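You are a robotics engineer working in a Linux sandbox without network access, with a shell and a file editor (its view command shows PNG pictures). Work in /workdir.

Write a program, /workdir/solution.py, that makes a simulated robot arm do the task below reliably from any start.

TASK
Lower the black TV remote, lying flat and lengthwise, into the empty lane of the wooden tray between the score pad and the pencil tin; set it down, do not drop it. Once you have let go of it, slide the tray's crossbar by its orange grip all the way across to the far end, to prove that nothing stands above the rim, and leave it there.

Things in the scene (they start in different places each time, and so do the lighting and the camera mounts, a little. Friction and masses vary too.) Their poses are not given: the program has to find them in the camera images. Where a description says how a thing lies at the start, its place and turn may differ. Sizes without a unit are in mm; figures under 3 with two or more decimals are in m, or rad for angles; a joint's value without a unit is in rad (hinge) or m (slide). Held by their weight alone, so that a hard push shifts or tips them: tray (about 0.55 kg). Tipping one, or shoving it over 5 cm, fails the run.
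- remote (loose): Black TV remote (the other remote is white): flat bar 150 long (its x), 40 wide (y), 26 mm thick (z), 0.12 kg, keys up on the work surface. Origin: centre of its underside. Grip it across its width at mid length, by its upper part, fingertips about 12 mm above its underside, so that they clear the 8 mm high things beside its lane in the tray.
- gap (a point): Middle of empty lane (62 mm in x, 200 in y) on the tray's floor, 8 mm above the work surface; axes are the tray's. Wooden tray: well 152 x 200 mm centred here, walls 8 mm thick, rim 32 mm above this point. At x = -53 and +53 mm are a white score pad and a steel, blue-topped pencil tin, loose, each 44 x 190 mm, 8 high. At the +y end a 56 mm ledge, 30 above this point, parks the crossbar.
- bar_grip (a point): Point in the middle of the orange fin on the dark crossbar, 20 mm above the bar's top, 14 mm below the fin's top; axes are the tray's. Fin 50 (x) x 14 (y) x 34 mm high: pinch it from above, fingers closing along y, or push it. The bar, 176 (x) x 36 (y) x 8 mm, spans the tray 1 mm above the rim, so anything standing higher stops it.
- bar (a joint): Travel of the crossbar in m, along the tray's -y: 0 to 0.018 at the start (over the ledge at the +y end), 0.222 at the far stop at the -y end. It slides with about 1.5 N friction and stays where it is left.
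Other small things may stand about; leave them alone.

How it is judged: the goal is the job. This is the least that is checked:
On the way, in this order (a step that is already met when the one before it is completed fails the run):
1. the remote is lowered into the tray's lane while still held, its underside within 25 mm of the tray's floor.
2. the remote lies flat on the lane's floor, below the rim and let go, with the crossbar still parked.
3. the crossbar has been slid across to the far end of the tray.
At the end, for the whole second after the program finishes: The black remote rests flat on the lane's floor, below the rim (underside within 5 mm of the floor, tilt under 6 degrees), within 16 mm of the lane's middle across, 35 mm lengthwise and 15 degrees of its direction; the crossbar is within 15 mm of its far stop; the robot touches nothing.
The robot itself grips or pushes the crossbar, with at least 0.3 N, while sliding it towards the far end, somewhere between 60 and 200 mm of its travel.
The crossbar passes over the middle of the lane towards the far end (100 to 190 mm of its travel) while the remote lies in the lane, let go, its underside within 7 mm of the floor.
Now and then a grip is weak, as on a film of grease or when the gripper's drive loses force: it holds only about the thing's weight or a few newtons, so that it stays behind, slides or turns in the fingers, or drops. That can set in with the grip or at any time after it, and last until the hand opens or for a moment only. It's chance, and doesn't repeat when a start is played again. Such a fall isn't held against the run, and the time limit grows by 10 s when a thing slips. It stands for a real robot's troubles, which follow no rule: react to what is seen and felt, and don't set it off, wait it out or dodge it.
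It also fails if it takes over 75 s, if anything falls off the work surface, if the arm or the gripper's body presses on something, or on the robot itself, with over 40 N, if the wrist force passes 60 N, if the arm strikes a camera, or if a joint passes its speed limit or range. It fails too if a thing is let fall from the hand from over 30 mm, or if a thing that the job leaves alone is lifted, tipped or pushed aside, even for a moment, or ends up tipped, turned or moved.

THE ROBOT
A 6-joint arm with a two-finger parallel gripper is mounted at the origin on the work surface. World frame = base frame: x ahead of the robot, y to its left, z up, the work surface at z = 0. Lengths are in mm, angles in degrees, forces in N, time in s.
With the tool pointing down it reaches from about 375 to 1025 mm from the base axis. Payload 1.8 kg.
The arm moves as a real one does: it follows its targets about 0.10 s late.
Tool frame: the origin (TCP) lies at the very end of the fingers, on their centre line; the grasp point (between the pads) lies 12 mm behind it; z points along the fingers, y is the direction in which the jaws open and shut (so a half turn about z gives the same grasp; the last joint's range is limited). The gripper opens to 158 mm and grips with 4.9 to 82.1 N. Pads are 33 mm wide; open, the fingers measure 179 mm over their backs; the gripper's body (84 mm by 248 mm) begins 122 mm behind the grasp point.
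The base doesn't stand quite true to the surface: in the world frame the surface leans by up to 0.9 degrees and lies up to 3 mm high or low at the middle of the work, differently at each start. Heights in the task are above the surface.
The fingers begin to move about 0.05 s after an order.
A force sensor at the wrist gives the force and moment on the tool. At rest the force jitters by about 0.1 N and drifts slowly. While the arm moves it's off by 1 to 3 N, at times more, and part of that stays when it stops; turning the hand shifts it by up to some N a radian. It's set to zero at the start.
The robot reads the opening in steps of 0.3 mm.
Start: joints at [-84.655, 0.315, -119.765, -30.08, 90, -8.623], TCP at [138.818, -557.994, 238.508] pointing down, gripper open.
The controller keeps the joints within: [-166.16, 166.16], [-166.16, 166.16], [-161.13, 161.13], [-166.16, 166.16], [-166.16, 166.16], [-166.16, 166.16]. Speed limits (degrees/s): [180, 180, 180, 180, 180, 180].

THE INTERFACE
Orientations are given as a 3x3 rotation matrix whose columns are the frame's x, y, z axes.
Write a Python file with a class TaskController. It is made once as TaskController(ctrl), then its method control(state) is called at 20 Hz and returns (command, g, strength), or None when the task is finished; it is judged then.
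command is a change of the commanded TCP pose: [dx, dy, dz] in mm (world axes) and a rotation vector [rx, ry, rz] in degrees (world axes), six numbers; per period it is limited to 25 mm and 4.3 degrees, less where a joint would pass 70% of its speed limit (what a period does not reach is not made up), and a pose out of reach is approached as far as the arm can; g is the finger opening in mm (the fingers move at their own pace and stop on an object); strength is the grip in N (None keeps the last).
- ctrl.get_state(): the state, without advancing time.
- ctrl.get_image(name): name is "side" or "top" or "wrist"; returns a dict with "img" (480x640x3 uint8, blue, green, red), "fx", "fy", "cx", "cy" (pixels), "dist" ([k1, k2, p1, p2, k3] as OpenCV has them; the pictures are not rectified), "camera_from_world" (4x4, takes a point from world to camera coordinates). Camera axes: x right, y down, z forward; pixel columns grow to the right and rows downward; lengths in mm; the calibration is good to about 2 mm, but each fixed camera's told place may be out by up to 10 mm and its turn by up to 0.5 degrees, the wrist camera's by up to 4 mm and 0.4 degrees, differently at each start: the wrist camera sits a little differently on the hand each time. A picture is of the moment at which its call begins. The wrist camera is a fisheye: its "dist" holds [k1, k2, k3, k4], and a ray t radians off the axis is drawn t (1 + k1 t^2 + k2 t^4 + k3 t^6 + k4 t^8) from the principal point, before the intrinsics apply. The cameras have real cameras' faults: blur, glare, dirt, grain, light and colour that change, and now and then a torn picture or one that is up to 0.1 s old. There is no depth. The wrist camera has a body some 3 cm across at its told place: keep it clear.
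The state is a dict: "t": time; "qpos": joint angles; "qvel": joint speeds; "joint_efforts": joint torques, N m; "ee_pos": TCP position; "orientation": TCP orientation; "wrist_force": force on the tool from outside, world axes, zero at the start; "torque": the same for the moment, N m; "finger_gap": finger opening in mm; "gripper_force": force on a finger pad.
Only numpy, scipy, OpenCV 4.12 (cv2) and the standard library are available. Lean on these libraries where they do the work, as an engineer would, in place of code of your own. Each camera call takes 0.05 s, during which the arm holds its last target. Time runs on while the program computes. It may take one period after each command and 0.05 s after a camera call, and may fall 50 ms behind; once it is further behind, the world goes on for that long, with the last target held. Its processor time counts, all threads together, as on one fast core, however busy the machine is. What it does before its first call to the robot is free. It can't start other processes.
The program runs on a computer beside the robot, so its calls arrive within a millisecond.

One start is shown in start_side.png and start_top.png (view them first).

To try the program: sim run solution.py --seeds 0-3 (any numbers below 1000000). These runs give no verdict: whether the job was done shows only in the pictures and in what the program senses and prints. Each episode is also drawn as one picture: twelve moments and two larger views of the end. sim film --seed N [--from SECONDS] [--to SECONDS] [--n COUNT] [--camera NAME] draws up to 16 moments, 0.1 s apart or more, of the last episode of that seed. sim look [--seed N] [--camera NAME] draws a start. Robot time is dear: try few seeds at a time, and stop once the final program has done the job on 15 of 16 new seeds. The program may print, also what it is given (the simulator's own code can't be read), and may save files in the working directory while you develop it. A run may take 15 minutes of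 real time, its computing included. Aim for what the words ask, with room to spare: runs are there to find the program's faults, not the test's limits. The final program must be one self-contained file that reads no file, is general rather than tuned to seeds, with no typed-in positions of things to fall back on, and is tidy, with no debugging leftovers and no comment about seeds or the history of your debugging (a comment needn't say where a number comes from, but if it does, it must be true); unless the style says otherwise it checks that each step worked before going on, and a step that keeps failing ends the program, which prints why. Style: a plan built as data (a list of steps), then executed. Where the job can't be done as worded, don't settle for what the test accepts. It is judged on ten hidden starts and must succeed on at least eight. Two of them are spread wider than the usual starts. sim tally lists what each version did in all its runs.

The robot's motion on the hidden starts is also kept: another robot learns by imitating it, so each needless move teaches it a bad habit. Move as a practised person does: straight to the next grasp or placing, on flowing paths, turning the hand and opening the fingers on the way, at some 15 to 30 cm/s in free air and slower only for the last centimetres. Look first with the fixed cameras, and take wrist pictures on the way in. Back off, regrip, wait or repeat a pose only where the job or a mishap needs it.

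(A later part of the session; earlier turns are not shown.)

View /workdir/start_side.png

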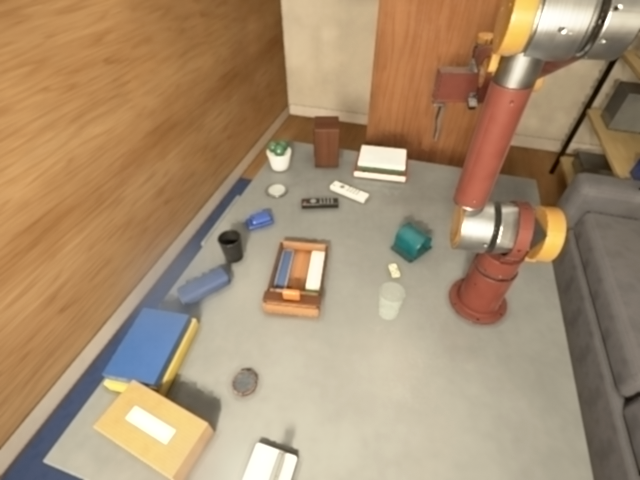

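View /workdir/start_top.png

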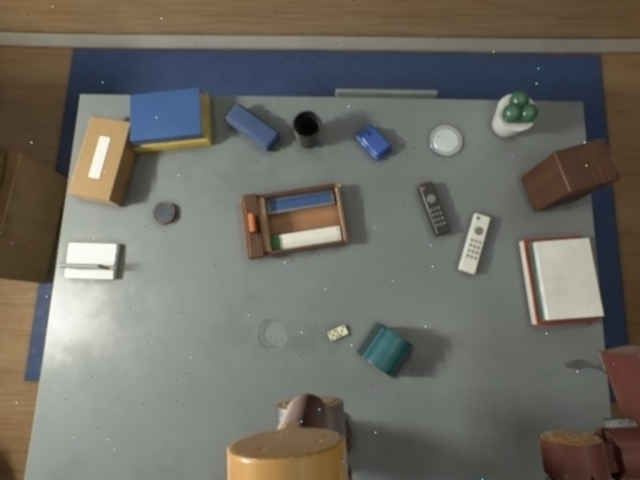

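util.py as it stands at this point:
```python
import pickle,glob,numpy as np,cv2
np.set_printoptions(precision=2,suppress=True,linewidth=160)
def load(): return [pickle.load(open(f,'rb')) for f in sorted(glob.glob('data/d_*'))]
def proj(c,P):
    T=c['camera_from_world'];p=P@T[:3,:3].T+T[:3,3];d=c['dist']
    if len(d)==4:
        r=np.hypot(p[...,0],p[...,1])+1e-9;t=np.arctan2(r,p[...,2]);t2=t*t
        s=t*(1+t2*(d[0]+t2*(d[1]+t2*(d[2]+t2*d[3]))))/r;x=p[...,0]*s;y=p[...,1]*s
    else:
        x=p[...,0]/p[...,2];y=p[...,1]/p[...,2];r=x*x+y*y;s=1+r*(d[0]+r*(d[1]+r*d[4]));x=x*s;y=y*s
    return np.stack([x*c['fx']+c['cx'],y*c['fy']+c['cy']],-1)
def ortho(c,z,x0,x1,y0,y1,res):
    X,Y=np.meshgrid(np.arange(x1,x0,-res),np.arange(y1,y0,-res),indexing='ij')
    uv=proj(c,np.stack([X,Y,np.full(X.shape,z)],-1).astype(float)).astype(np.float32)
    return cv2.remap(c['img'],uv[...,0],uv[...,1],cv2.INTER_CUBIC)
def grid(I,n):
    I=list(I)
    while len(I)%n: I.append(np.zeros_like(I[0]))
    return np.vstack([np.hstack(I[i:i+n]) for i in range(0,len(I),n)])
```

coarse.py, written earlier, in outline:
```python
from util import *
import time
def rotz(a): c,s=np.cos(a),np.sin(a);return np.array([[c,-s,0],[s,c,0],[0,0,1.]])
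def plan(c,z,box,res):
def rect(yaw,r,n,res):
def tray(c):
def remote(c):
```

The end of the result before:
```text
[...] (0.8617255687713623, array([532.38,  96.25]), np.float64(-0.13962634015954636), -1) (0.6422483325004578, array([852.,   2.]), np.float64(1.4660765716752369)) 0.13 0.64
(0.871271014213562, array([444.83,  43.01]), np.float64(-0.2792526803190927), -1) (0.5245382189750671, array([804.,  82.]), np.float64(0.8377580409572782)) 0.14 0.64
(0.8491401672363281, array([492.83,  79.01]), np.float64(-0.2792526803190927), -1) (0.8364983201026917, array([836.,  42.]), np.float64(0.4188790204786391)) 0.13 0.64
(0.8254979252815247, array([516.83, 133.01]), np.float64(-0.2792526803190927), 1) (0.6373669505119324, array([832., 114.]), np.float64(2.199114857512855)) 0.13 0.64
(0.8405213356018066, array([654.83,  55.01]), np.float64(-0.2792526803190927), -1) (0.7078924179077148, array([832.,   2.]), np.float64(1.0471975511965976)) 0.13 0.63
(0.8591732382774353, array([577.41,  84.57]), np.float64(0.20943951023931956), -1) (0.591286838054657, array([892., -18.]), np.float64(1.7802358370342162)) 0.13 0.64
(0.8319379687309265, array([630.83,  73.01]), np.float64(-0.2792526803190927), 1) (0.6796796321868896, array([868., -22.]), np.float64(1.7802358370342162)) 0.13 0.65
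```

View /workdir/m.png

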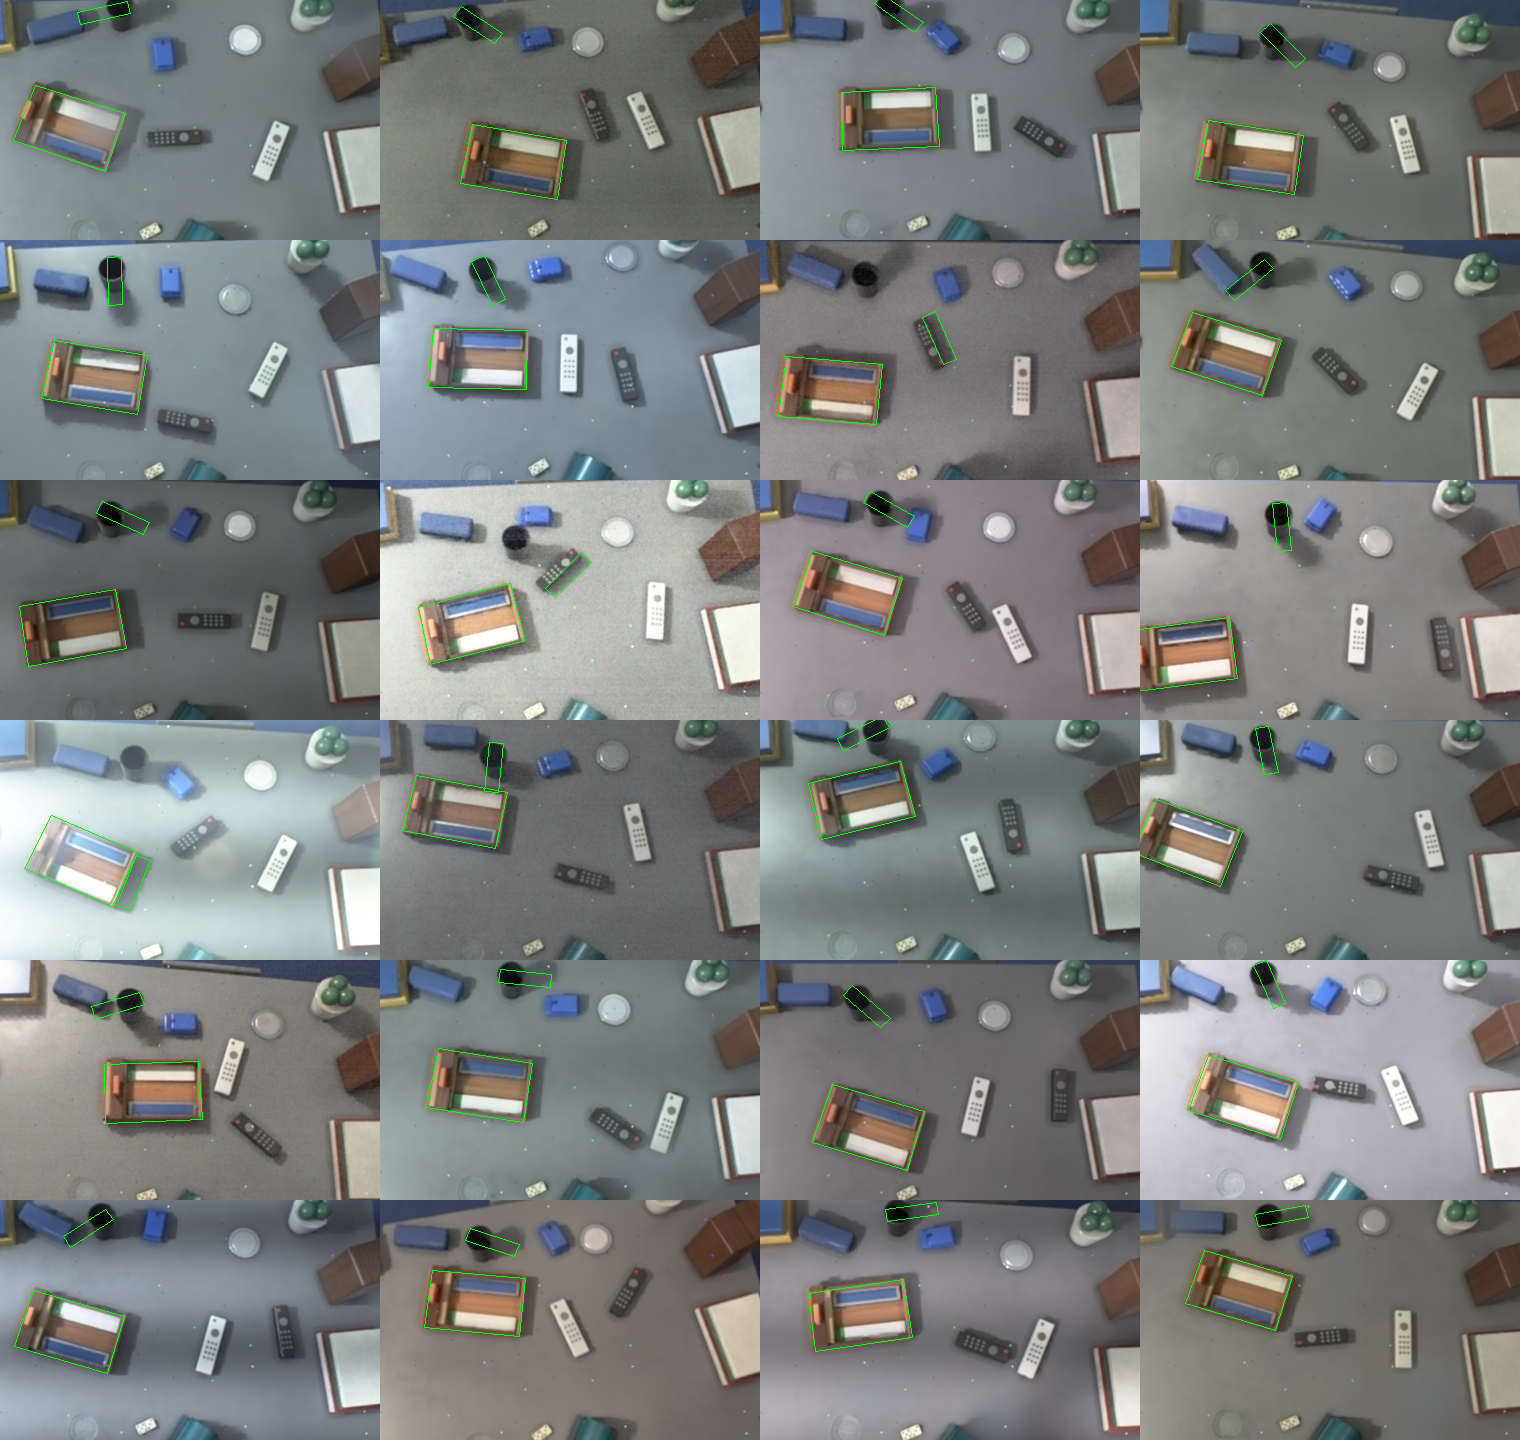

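```bash
cd /workdir; cat > survey.py <<'E'
import pickle,numpy as np
from scipy.spatial.transform import Rotation as Ro
def down(y):
    c,s=np.cos(y),np.sin(y);return np.array([[c,s,0],[s,-c,0],[0,0,-1.]])
class TaskController:
    def __init__(s,ctrl):
        s.c=ctrl;s.log=[];s.im=[];s.g=s.run();s.gap=158
        st=ctrl.get_state();s.p=st['ee_pos'].copy();s.R=st['orientation'].copy()
    def control(s,st):
        s.st=st;s.log.append((st,s.p.copy(),s.R.copy()))
        r=next(s.g,None)
        if r is None: pickle.dump((s.log,s.im),open('/workdir/data/survey.pkl','wb'))
        return r
    def snap(s,n='wrist'):
        st=s.c.get_state();s.im.append((n,st,s.c.get_image(n)))
    def move(s,p,yaw,T,snap=0,hold=8):
        p0=s.p.copy();R0=s.R.copy();rv=Ro.from_matrix(down(np.radians(yaw))@R0.T).as_rotvec();n=int(T*20)
        for i in range(1,n+1+hold):
            u=min(i/n,1);u=u*u*(3-2*u);q=p0+(np.array(p)-p0)*u;R=Ro.from_rotvec(rv*u).as_matrix()@R0
            d=np.r_[q-s.p,Ro.from_matrix(R@s.R.T).as_rotvec(degrees=True)];s.p=q;s.R=R
            yield d,s.gap,20
            if snap and i%snap==0 and i<n: s.snap()
        s.snap()
    def run(s):
        for i in range(15): yield np.zeros(6),158,20
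        s.snap()
        s.gap=70
        yield from s.move((520,-120,150),-90,2.5,8)
        yield from s.move((520,-120,60),-90,1)
        yield from s.move((520,-60,60),-90,.6)
        yield from s.move((551,145,130),-110,1.5)
        s.gap=40
        yield from s.move((565,183,100),-110,.6)
        yield from s.move((600,280,100),-110,1)
        yield from s.move((551,145,100),-20,2)
        yield from s.move((551,145,100),70,2)
E
sim run survey.py --seeds 0; python3 -c "
from util import *
log,im=pickle.load(open('data/survey.pkl','rb'))
for st,p,R in log[:100:2]: print(round(st['t'],3),st['ee_pos'],p,st['wrist_force'],round(st['finger_gap'],1),st['orientation'][:,2]*57.3)
print(len(im))
cv2.imwrite('m.png',grid([i[2]['img'] for i in im[-9:]],3))
"
```

View /workdir/m.png

```text
seed 0: ran (17.2 s)
  peaks (forces smoothed over 0.04 s; joint_speed as a share of its limit): {'wrist_N': 5.3, 'joint_speed': 0.42}
seed 0 drawn, picture: /workdir/pics/film_25_0.png
1 run
0.0 [ 138.66 -555.84  237.06] [ 138.66 -555.84  237.06] [0. 0. 0.] 157.8 [ -0.03   0.4  -57.3 ]
0.1 [ 138.68 -555.87  237.09] [ 138.66 -555.84  237.06] [ 0.01 -0.14  0.08] 157.8 [ -0.03   0.39 -57.3 ]
0.2 [ 138.61 -555.93  237.15] [ 138.66 -555.84  237.06] [-0.37 -0.1  -0.2 ] 157.8 [ -0.04   0.39 -57.3 ]
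0.3 [ 138.66 -555.91  237.15] [ 138.66 -555.84  237.06] [-0.14 -0.02 -0.02] 157.8 [ -0.03   0.39 -57.3 ]
0.4 [ 138.66 -555.94  237.16] [ 138.66 -555.84  237.06] [-0.05  0.03  0.12] 157.8 [ -0.03   0.38 -57.3 ]
0.5 [ 138.63 -555.94  237.16] [ 138.66 -555.84  237.06] [-0.11 -0.15  0.01] 157.8 [ -0.04   0.38 -57.3 ]
0.6 [ 138.68 -555.93  237.17] [ 138.66 -555.84  237.06] [-0.08 -0.18  0.03] 157.8 [ -0.03   0.38 -57.3 ]
0.7 [ 138.65 -555.94  237.17] [ 138.66 -555.84  237.06] [-0.28 -0.14  0.04] 157.8 [ -0.03   0.38 -57.3 ]
0.85 [ 138.65 -555.94  237.17] [ 139.11 -555.33  236.96] [-0.08 -0.12  0.06] 157.8 [ -0.03   0.38 -57.3 ]
0.95 [ 138.55 -555.79  237.68] [ 142.61 -551.32  236.16] [-0.75 -0.46 -0.79] 139.4 [ -0.05   0.34 -57.3 ]
1.05 [ 141.84 -554.76  240.08] [ 149.33 -543.64  234.62] [-0.94 -1.23  1.25] 110.6 [ -0.02  -0.1  -57.3 ]
1.15 [ 149.16 -545.97  237.57] [ 158.99 -532.61  232.42] [-0.35 -0.57 -0.02] 81.2 [ -0.01  -0.07 -57.3 ]
1.3 [ 164.11 -528.79  232.97] [ 171.28 -518.56  229.61] [ 1.02  0.94 -0.59] 70.6 [  0.06   0.08 -57.3 ]
1.4 [ 172.87 -519.37  231.61] [ 185.91 -501.84  226.27] [-1.13 -0.11  0.05] 70.0 [ -0.02  -0.13 -57.3 ]
1.5 [ 187.5  -502.43  227.97] [ 202.59 -482.77  222.46] [-1.01  0.13 -0.17] 70.0 [ -0.03  -0.09 -57.3 ]
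1.6 [ 204.84 -483.07  224.23] [ 221.03 -461.7   218.25] [0.02 0.75 0.26] 70.0 [  0.03  -0.1  -57.3 ]
1.75 [ 229.74 -454.21  218.47] [ 240.93 -438.95  213.71] [ 2.32  2.65 -1.06] 70.0 [  0.11  -0.02 -57.3 ]
1.85 [ 244.4  -438.98  216.22] [ 262.   -414.87  208.9 ] [ 1.05 -0.97  0.16] 70.0 [  0.08  -0.27 -57.3 ]
1.95 [ 264.14 -415.5   211.17] [ 283.96 -389.78  203.89] [-0.17 -1.11 -0.67] 70.0 [  0.01  -0.24 -57.3 ]
2.05 [ 286.68 -390.01  206.22] [ 306.5  -364.02  198.74] [1.11 0.06 0.21] 70.0 [  0.09  -0.23 -57.3 ]
2.2 [ 315.87 -355.4   199.08] [ 329.33 -337.92  193.53] [ 0.07  1.92 -0.71] 70.0 [  0.13  -0.12 -57.3 ]
2.3 [ 333.51 -337.39  196.75] [ 352.16 -311.83  188.32] [1.26 1.35 1.01] 70.0 [  0.2   -0.38 -57.3 ]
2.4 [ 355.1  -313.17  193.53] [ 374.7  -286.07  183.17] [-0.6  -0.99 -0.61] 70.0 [  0.28  -0.59 -57.3 ]
2.5 [ 377.93 -287.34  189.02] [ 396.65 -260.98  178.16] [-0.68 -0.39 -0.21] 70.0 [  0.39  -0.6  -57.3 ]
2.65 [ 405.4  -253.66  181.55] [ 417.73 -236.89  173.35] [ 0.52  1.31 -0.54] 70.0 [  0.36  -0.42 -57.3 ]
2.75 [ 420.3  -235.25  177.09] [ 437.63 -214.14  168.8 ] [ 1.64  1.85 -0.35] 70.0 [  0.3   -0.44 -57.3 ]
2.85 [ 437.09 -213.06  170.83] [ 456.07 -193.07  164.6 ] [ 0.2  -1.24 -0.1 ] 70.0 [  0.05  -0.31 -57.3 ]
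2.95 [ 455.79 -192.31  167.19] [ 472.75 -174.    160.79] [1.01 0.06 0.54] 70.0 [  0.13  -0.32 -57.3 ]
3.1 [ 476.45 -167.6   161.88] [ 487.38 -157.28  157.45] [ 0.76  1.57 -0.16] 70.0 [  0.07  -0.24 -57.3 ]
3.2 [ 487.3  -155.77  159.87] [ 499.67 -143.24  154.64] [0.58 0.44 0.06] 70.0 [  0.1  -0.3 -57.3]
3.3 [ 498.55 -143.21  157.25] [ 509.32 -132.2   152.44] [ 0.84 -0.57 -0.42] 70.0 [  0.07  -0.33 -57.3 ]
3.4 [ 507.82 -132.16  154.96] [ 516.05 -124.52  150.9 ] [0.24 0.03 0.22] 70.0 [  0.05  -0.3  -57.3 ]
3.55 [ 516.66 -123.74  152.79] [ 519.55 -120.52  150.1 ] [ 0.88  0.17 -0.38] 70.0 [  0.02  -0.33 -57.3 ]
3.65 [ 518.91 -122.15  152.  ] [ 520. -120.  150.] [ 0.56  0.47 -0.34] 70.0 [ -0.02  -0.36 -57.3 ]
3.75 [ 519.6  -122.07  151.65] [ 520. -120.  150.] [ 0.41 -0.2  -0.42] 70.0 [ -0.05  -0.38 -57.3 ]
3.85 [ 519.85 -122.12  151.55] [ 520. -120.  150.] [ 0.24 -0.12 -0.07] 70.0 [ -0.05  -0.38 -57.3 ]
3.95 [ 519.94 -122.26  151.5 ] [ 520. -120.  150.] [ 0.26 -0.   -0.16] 70.0 [ -0.06  -0.39 -57.3 ]
4.1 [ 520.06 -122.32  151.45] [ 520.   -120.    149.35] [ 0.09 -0.23 -0.04] 70.0 [ -0.06  -0.4  -57.3 ]
4.2 [ 521.21 -122.72  151.07] [ 520.   -120.    144.53] [ 0.16 -0.07  0.63] 70.0 [  0.08  -0.45 -57.3 ]
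4.3 [ 524.14 -123.98  148.47] [ 520.   -120.    135.94] [ 1.1  -0.44  1.62] 70.0 [  0.38  -0.58 -57.3 ]
4.4 [ 523.46 -123.63  138.86] [ 520.   -120.    124.64] [-0.16  0.32  0.78] 70.0 [  0.29  -0.53 -57.3 ]
4.5 [ 521.84 -123.04  125.81] [ 520.   -120.    111.73] [ 0.23  0.06 -0.46] 70.0 [  0.06  -0.45 -57.3 ]
4.6 [ 522.27 -123.23  113.18] [ 520.   -120.     98.27] [0.85 0.22 0.25] 70.0 [  0.09  -0.46 -57.3 ]
4.7 [ 522.11 -123.14   99.55] [ 520.   -120.     85.36] [ 0.03 -0.64  0.14] 70.0 [  0.05  -0.44 -57.3 ]
4.8 [ 522.   -123.14   86.58] [ 520.   -120.     74.06] [ 0.15 -0.36 -0.66] 70.0 [  0.01  -0.43 -57.3 ]
4.9 [ 521.87 -123.1    75.32] [ 520.   -120.     65.47] [ 0.73 -0.43 -0.25] 70.0 [ -0.03  -0.41 -57.3 ]
5.0 [ 521.52 -122.99   66.8 ] [ 520.   -120.     60.65] [ 0.77 -0.43 -0.48] 70.0 [ -0.07  -0.4  -57.3 ]
5.1 [ 520.69 -122.62   62.11] [ 520. -120.   60.] [-0.09 -0.03 -1.18] 70.0 [ -0.12  -0.37 -57.3 ]
5.2 [ 520.88 -122.64   61.75] [ 520. -120.   60.] [ 0.14 -0.31 -0.33] 70.0 [ -0.03  -0.41 -57.3 ]
5.3 [ 521.03 -122.74   61.88] [ 520. -120.   60.] [ 0.65 -0.19 -0.15] 70.0 [  0.01  -0.43 -57.3 ]
15
```

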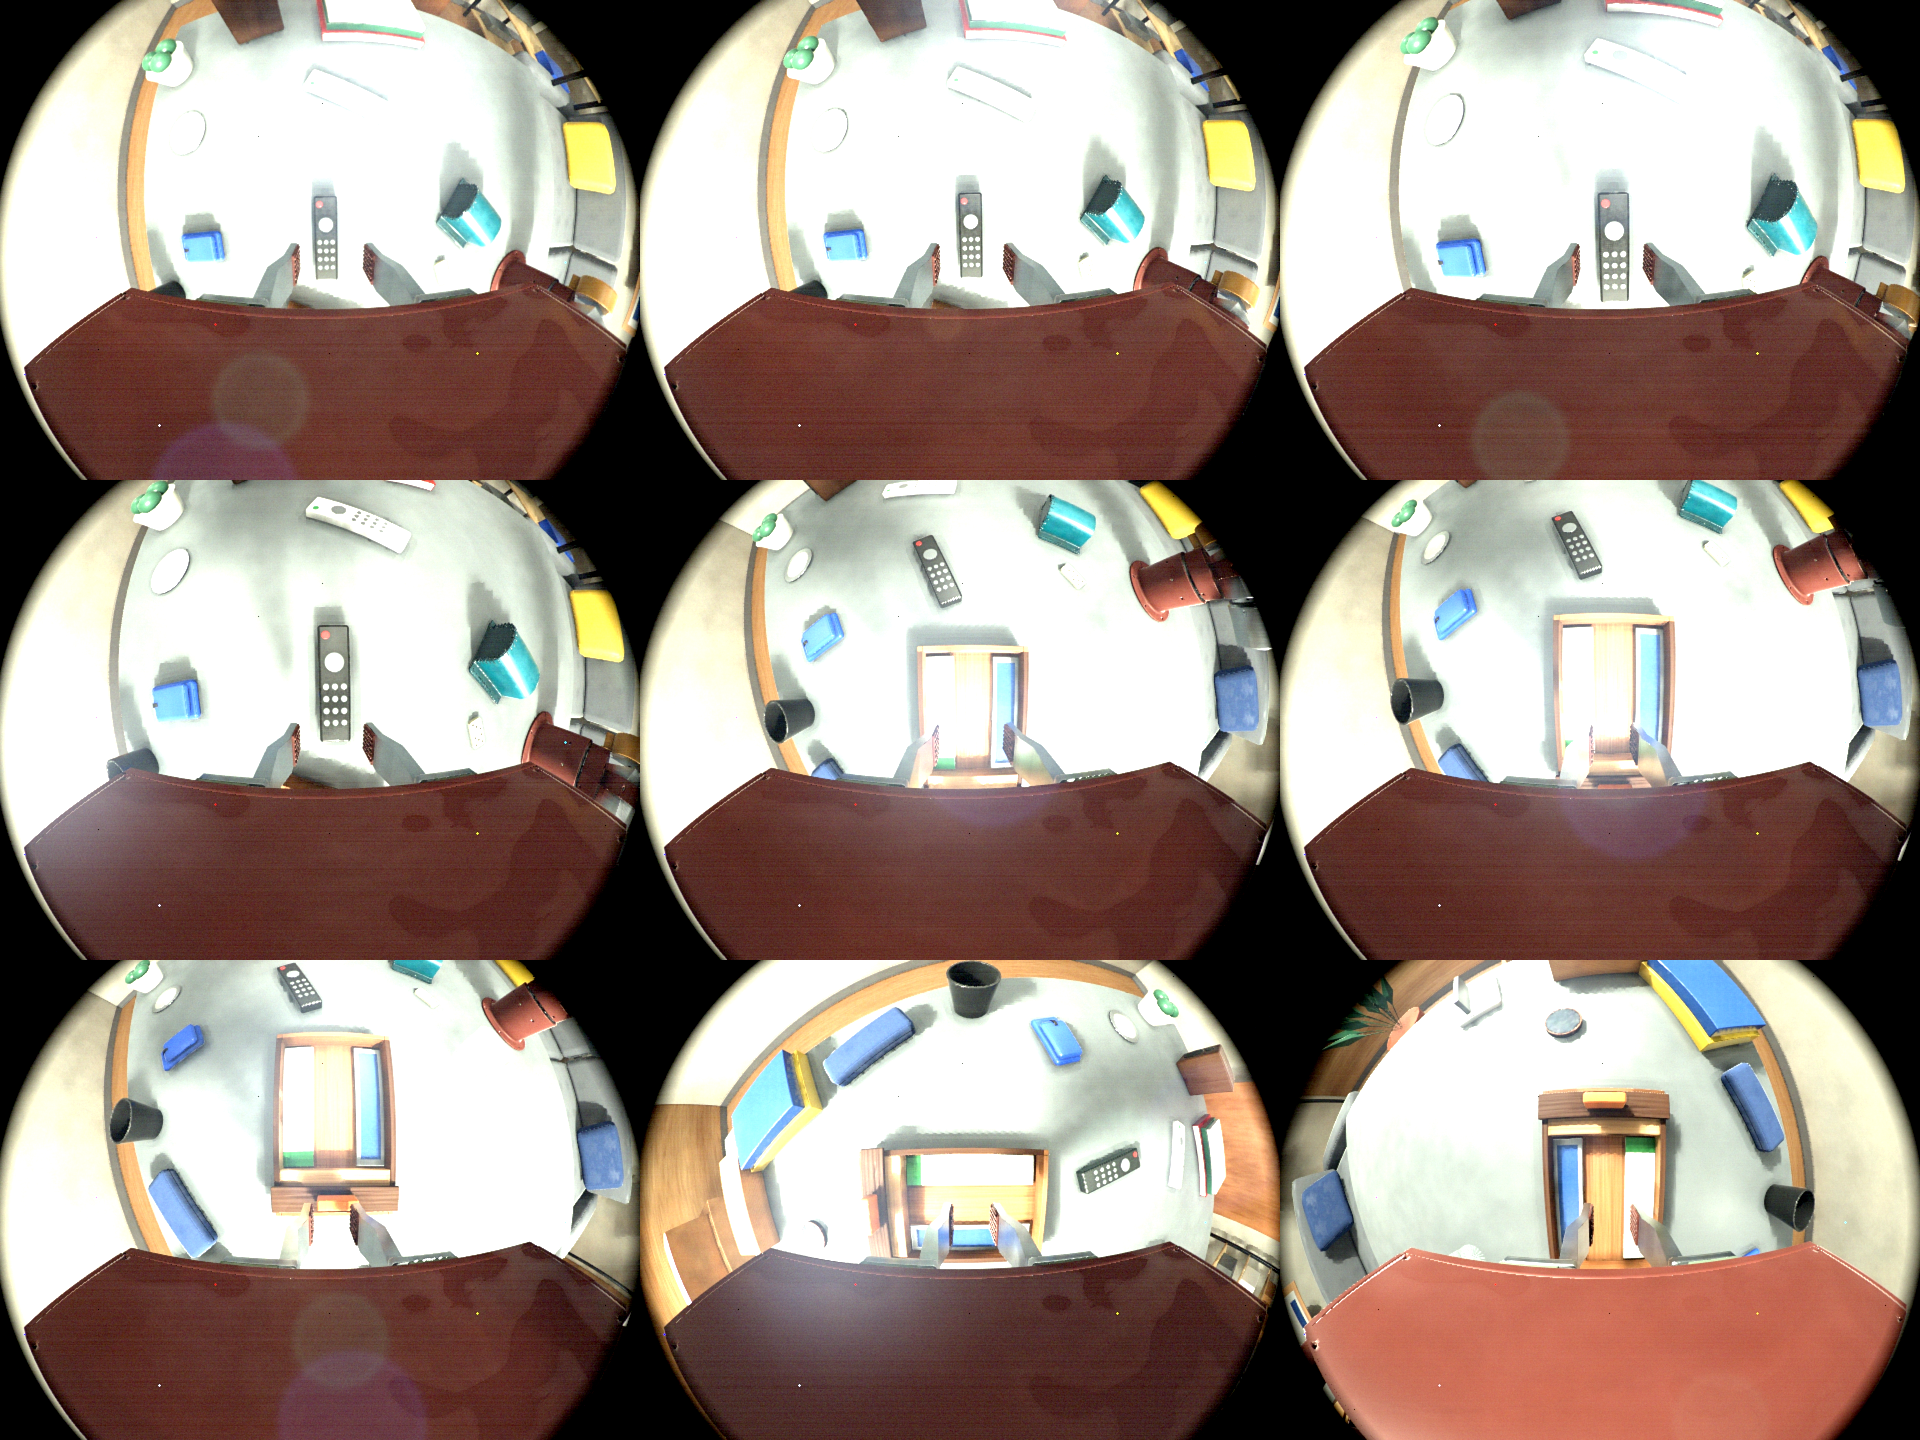

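```bash
cd /workdir; python3 -c "
from util import *
log,im=pickle.load(open('data/survey.pkl','rb'))
for n,s,c in im:
    T=np.eye(4);T[:3,:3]=s['orientation'];T[:3,3]=s['ee_pos']
    W=np.linalg.inv(T)@np.linalg.inv(c['camera_from_world']);print(round(s['t'],2),s['ee_pos'],W[:3,3],W[:3,2]*57.3,s['qpos'],s['wrist_force'])
for d in load()[:10]: print(d['state']['qpos'])
cr=lambda k,x,y,w,h,z:cv2.resize(im[k][2]['img'][y:y+h,x:x+w],None,fx=z,fy=z,interpolation=cv2.INTER_CUBIC)
cv2.imwrite('m.png',grid([cr(9,240,130,180,190,5),cr(12,245,65,180,190,5),cr(13,215,150,180,190,5),cr(14,235,115,180,190,5)],2))
"
```

View /workdir/m.png

View /workdir/pics/film_25_0.png

```text
0.75 [ 138.66 -555.92  237.17] [  69.18   -9.2  -228.41] [-11.6    0.07  56.11] [ -84.65    0.31 -119.77  -29.69   90.     -8.62] [0.09 0.01 0.28]
1.2 [ 154.02 -539.83  235.57] [  69.17   -9.19 -228.41] [-11.6    0.07  56.11] [ -82.9    -1.21 -121.73  -30.49   89.98   -6.11] [ 0.04  0.31 -0.71]
1.65 [ 213.73 -472.91  222.34] [  69.17   -9.21 -228.41] [-11.6    0.07  56.11] [ -75.23   -5.89 -128.23  -32.47   89.98    3.61] [-0.35  0.26  1.04]
2.1 [ 297.88 -377.39  203.79] [  69.17   -9.2  -228.41] [-11.6    0.07  56.11] [ -62.03   -9.67 -134.45  -35.05   89.97   19.88] [-0.43 -0.4   0.88]
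2.55 [ 389.06 -274.51  186.47] [  69.17   -9.21 -228.42] [-11.6    0.07  56.11] [ -45.58   -8.64 -136.81  -38.86   89.9    39.6 ] [ 0.1  -0.01 -0.2 ]
3.0 [ 464.28 -182.58  165.25] [  69.16   -9.2  -228.4 ] [-11.6    0.07  56.11] [ -31.3    -2.76 -135.25  -42.75   89.8    56.69] [-0.1  -1.49  0.42]
3.45 [ 511.67 -128.11  154.08] [  69.17   -9.2  -228.41] [-11.6    0.07  56.11] [ -23.32    2.31 -132.22  -44.7    89.75   66.35] [0.35 0.46 0.34]
4.0 [ 519.96 -122.29  151.48] [  69.17   -9.21 -228.41] [-11.6    0.07  56.11] [ -22.3     3.47 -131.42  -44.98   89.61   67.73] [-0.03  0.06 -0.21]
5.45 [ 520.54 -122.08   61.51] [  69.17   -9.2  -228.42] [-11.6    0.07  56.11] [ -22.26   16.12 -135.36  -61.59   89.61   67.73] [0.26 0.03 0.12]
6.5 [520.25 -61.92  61.43] [  69.18   -9.2  -228.41] [-11.6    0.07  56.11] [ -16.03   15.18 -136.82  -62.06   89.61   73.95] [ 0.46 -0.02 -0.03]
8.45 [551.04 142.3  131.68] [  69.17   -9.2  -228.4 ] [-11.6    0.07  56.11] [   5.98    9.9  -127.52  -47.24   89.61  116.  ] [ 0.71 -0.38  0.25]
9.5 [565.26 181.04 101.4 ] [  69.16   -9.19 -228.4 ] [-11.6    0.07  56.11] [   9.56   16.06 -125.35  -51.16   89.69  119.56] [ 0.68 -0.5  -0.  ]
10.95 [599.99 277.69 101.23] [  69.17   -9.2  -228.41] [-11.6    0.07  56.11] [  17.47   22.58 -115.26  -47.53   89.72  127.49] [ 0.87 -0.57  0.03]
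13.4 [551.09 143.4  101.29] [  69.17   -9.21 -228.42] [-11.6    0.07  56.11] [   6.01   13.65 -129.27  -53.18   89.76   25.96] [-1.68 -0.39 -0.01]
15.85 [550.49 142.67 100.92] [  69.17   -9.2  -228.43] [-11.6    0.07  56.11] [   5.63   13.57 -129.4   -53.19   90.33  -64.35] [-1.53 -2.56  0.03]
[ -84.65    0.32 -119.78  -29.7    90.     -8.62]
[ -84.64    0.6  -119.78  -29.7    90.01   -8.62]
[ -84.64    0.6  -119.78  -29.7    90.02   -8.62]
[ -84.66    0.32 -120.3   -29.72   90.     -8.62]
[ -84.66    0.6  -119.78  -29.7    90.     -8.62]
[ -84.65    0.32 -120.31  -29.72   90.01   -8.62]
[ -84.66    0.32 -119.78  -29.7    89.99   -8.62]
[ -84.64    0.57 -120.29  -29.74   90.01   -8.62]
[ -84.65    0.6  -119.78  -29.7    90.     -8.62]
[ -84.66    0.58 -120.29  -29.74   90.     -8.62]
```

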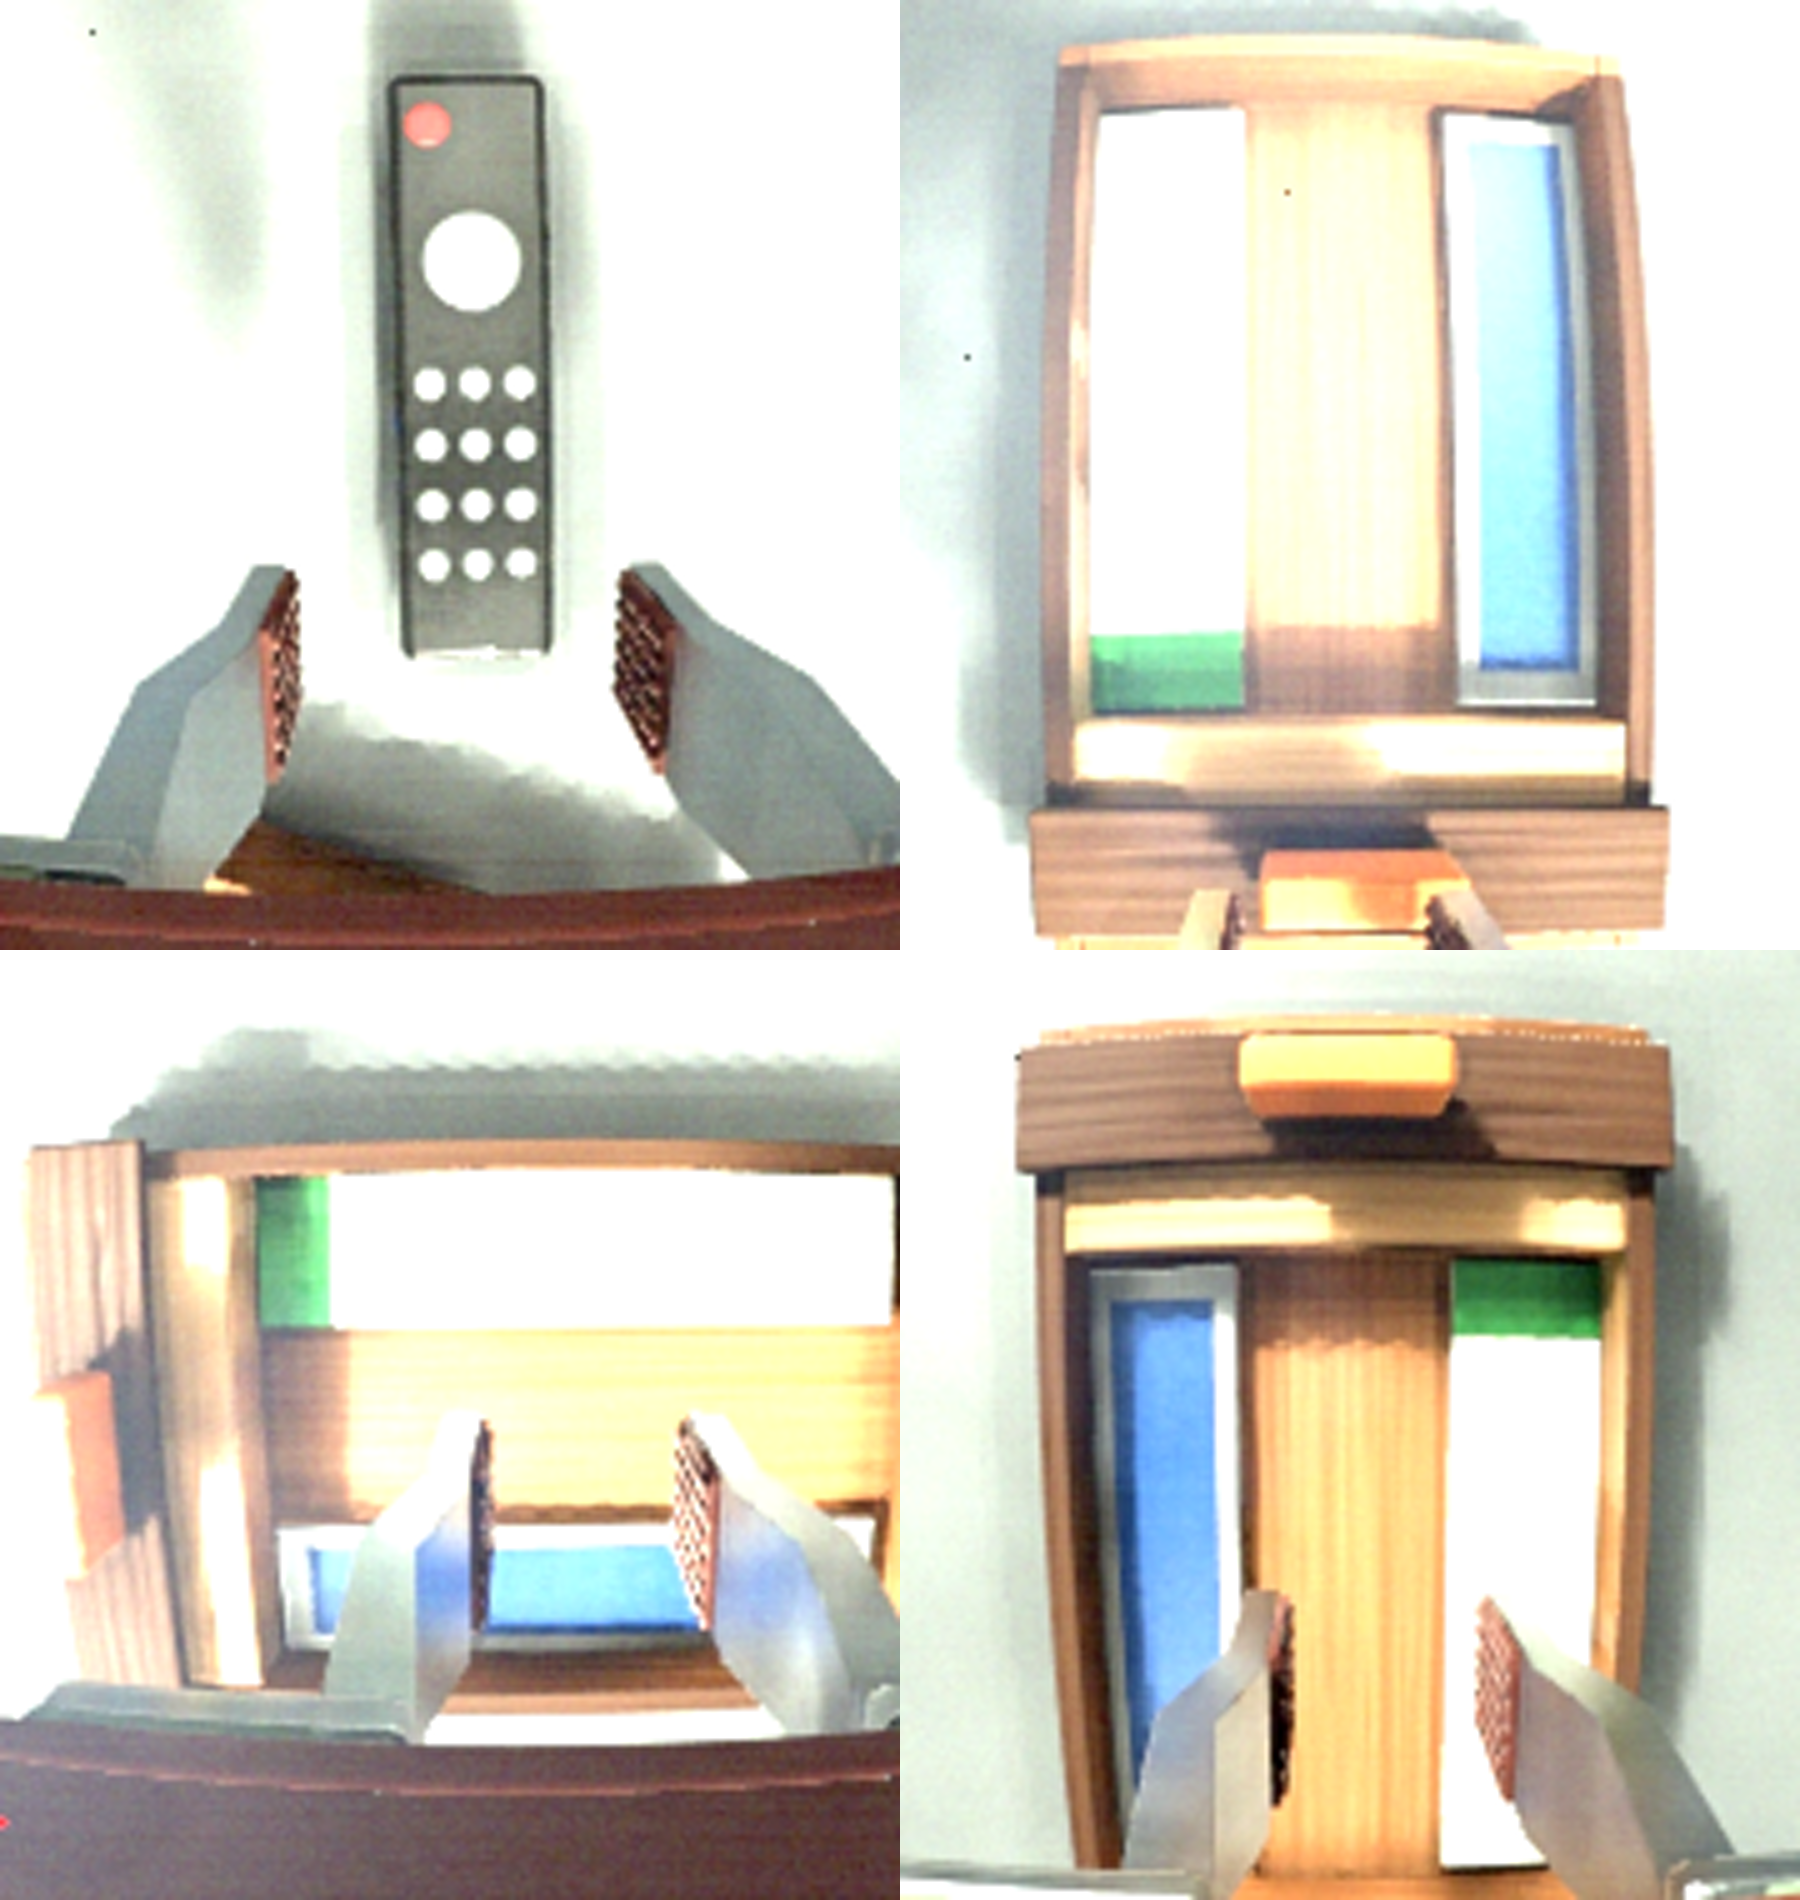

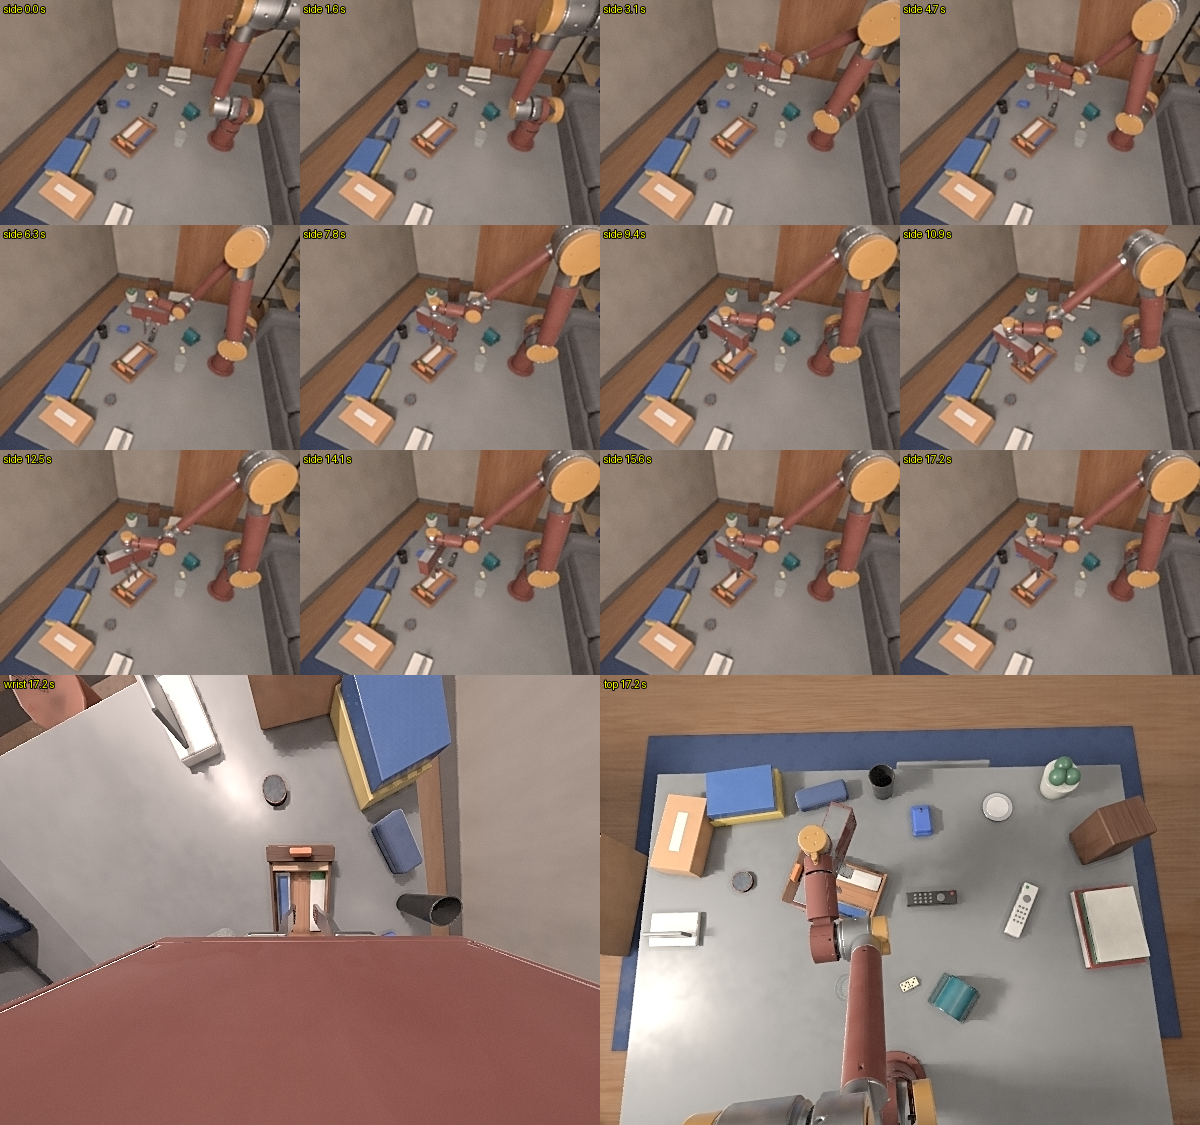

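```bash
cd /workdir; cat > keys.py <<'E'
from util import *
from scipy.optimize import least_squares
from coarse import rotz
log,im=pickle.load(open('data/survey.pkl','rb'))
K=np.array([[62,11],[27,0]]+[[x,y] for x in(-4,-20,-36,-52) for y in(-11.5,0,11.5)],float)
def cent(c,P,rad):
    g=c['img'][...,2].astype(np.float32);out=[]
    for p,r in zip(P,rad):
        u=proj(c,p);s=np.linalg.norm(proj(c,p+[1,0,0])-u)
        for it in range(6):
            n=int(r*s+4);w=cv2.getRectSubPix(g,(2*n+1,2*n+1),tuple(u));Y,X=np.mgrid[-n:n+1,-n:n+1]
            m=np.clip((r+1.5)*s-np.hypot(X,Y)+.5,0,1);th=(w[m>.5].max()+w[m>.5].min())/2
            w=np.clip(w-th+15,0,30)*m;u=u+[(w*X).sum()/w.sum(),(w*Y).sum()/w.sum()]
        out.append(u)
    return np.array(out)
rad=[5.5,12.5]+[4]*12
o=ortho(im[9][2],26,470,570,-230,-30,.25);cv2.imwrite('m.png',o)
D=load()
cv2.imwrite('m2.png',grid([cv2.resize(np.hstack([d['wrist'][0]['img'][230:290,225:275],d['wrist'][0]['img'][230:290,385:435]]),None,fx=4,fy=4,interpolation=cv2.INTER_CUBIC) for d in D],4))
E
python3 keys.py
```

View /workdir/m.png

View /workdir/m2.png

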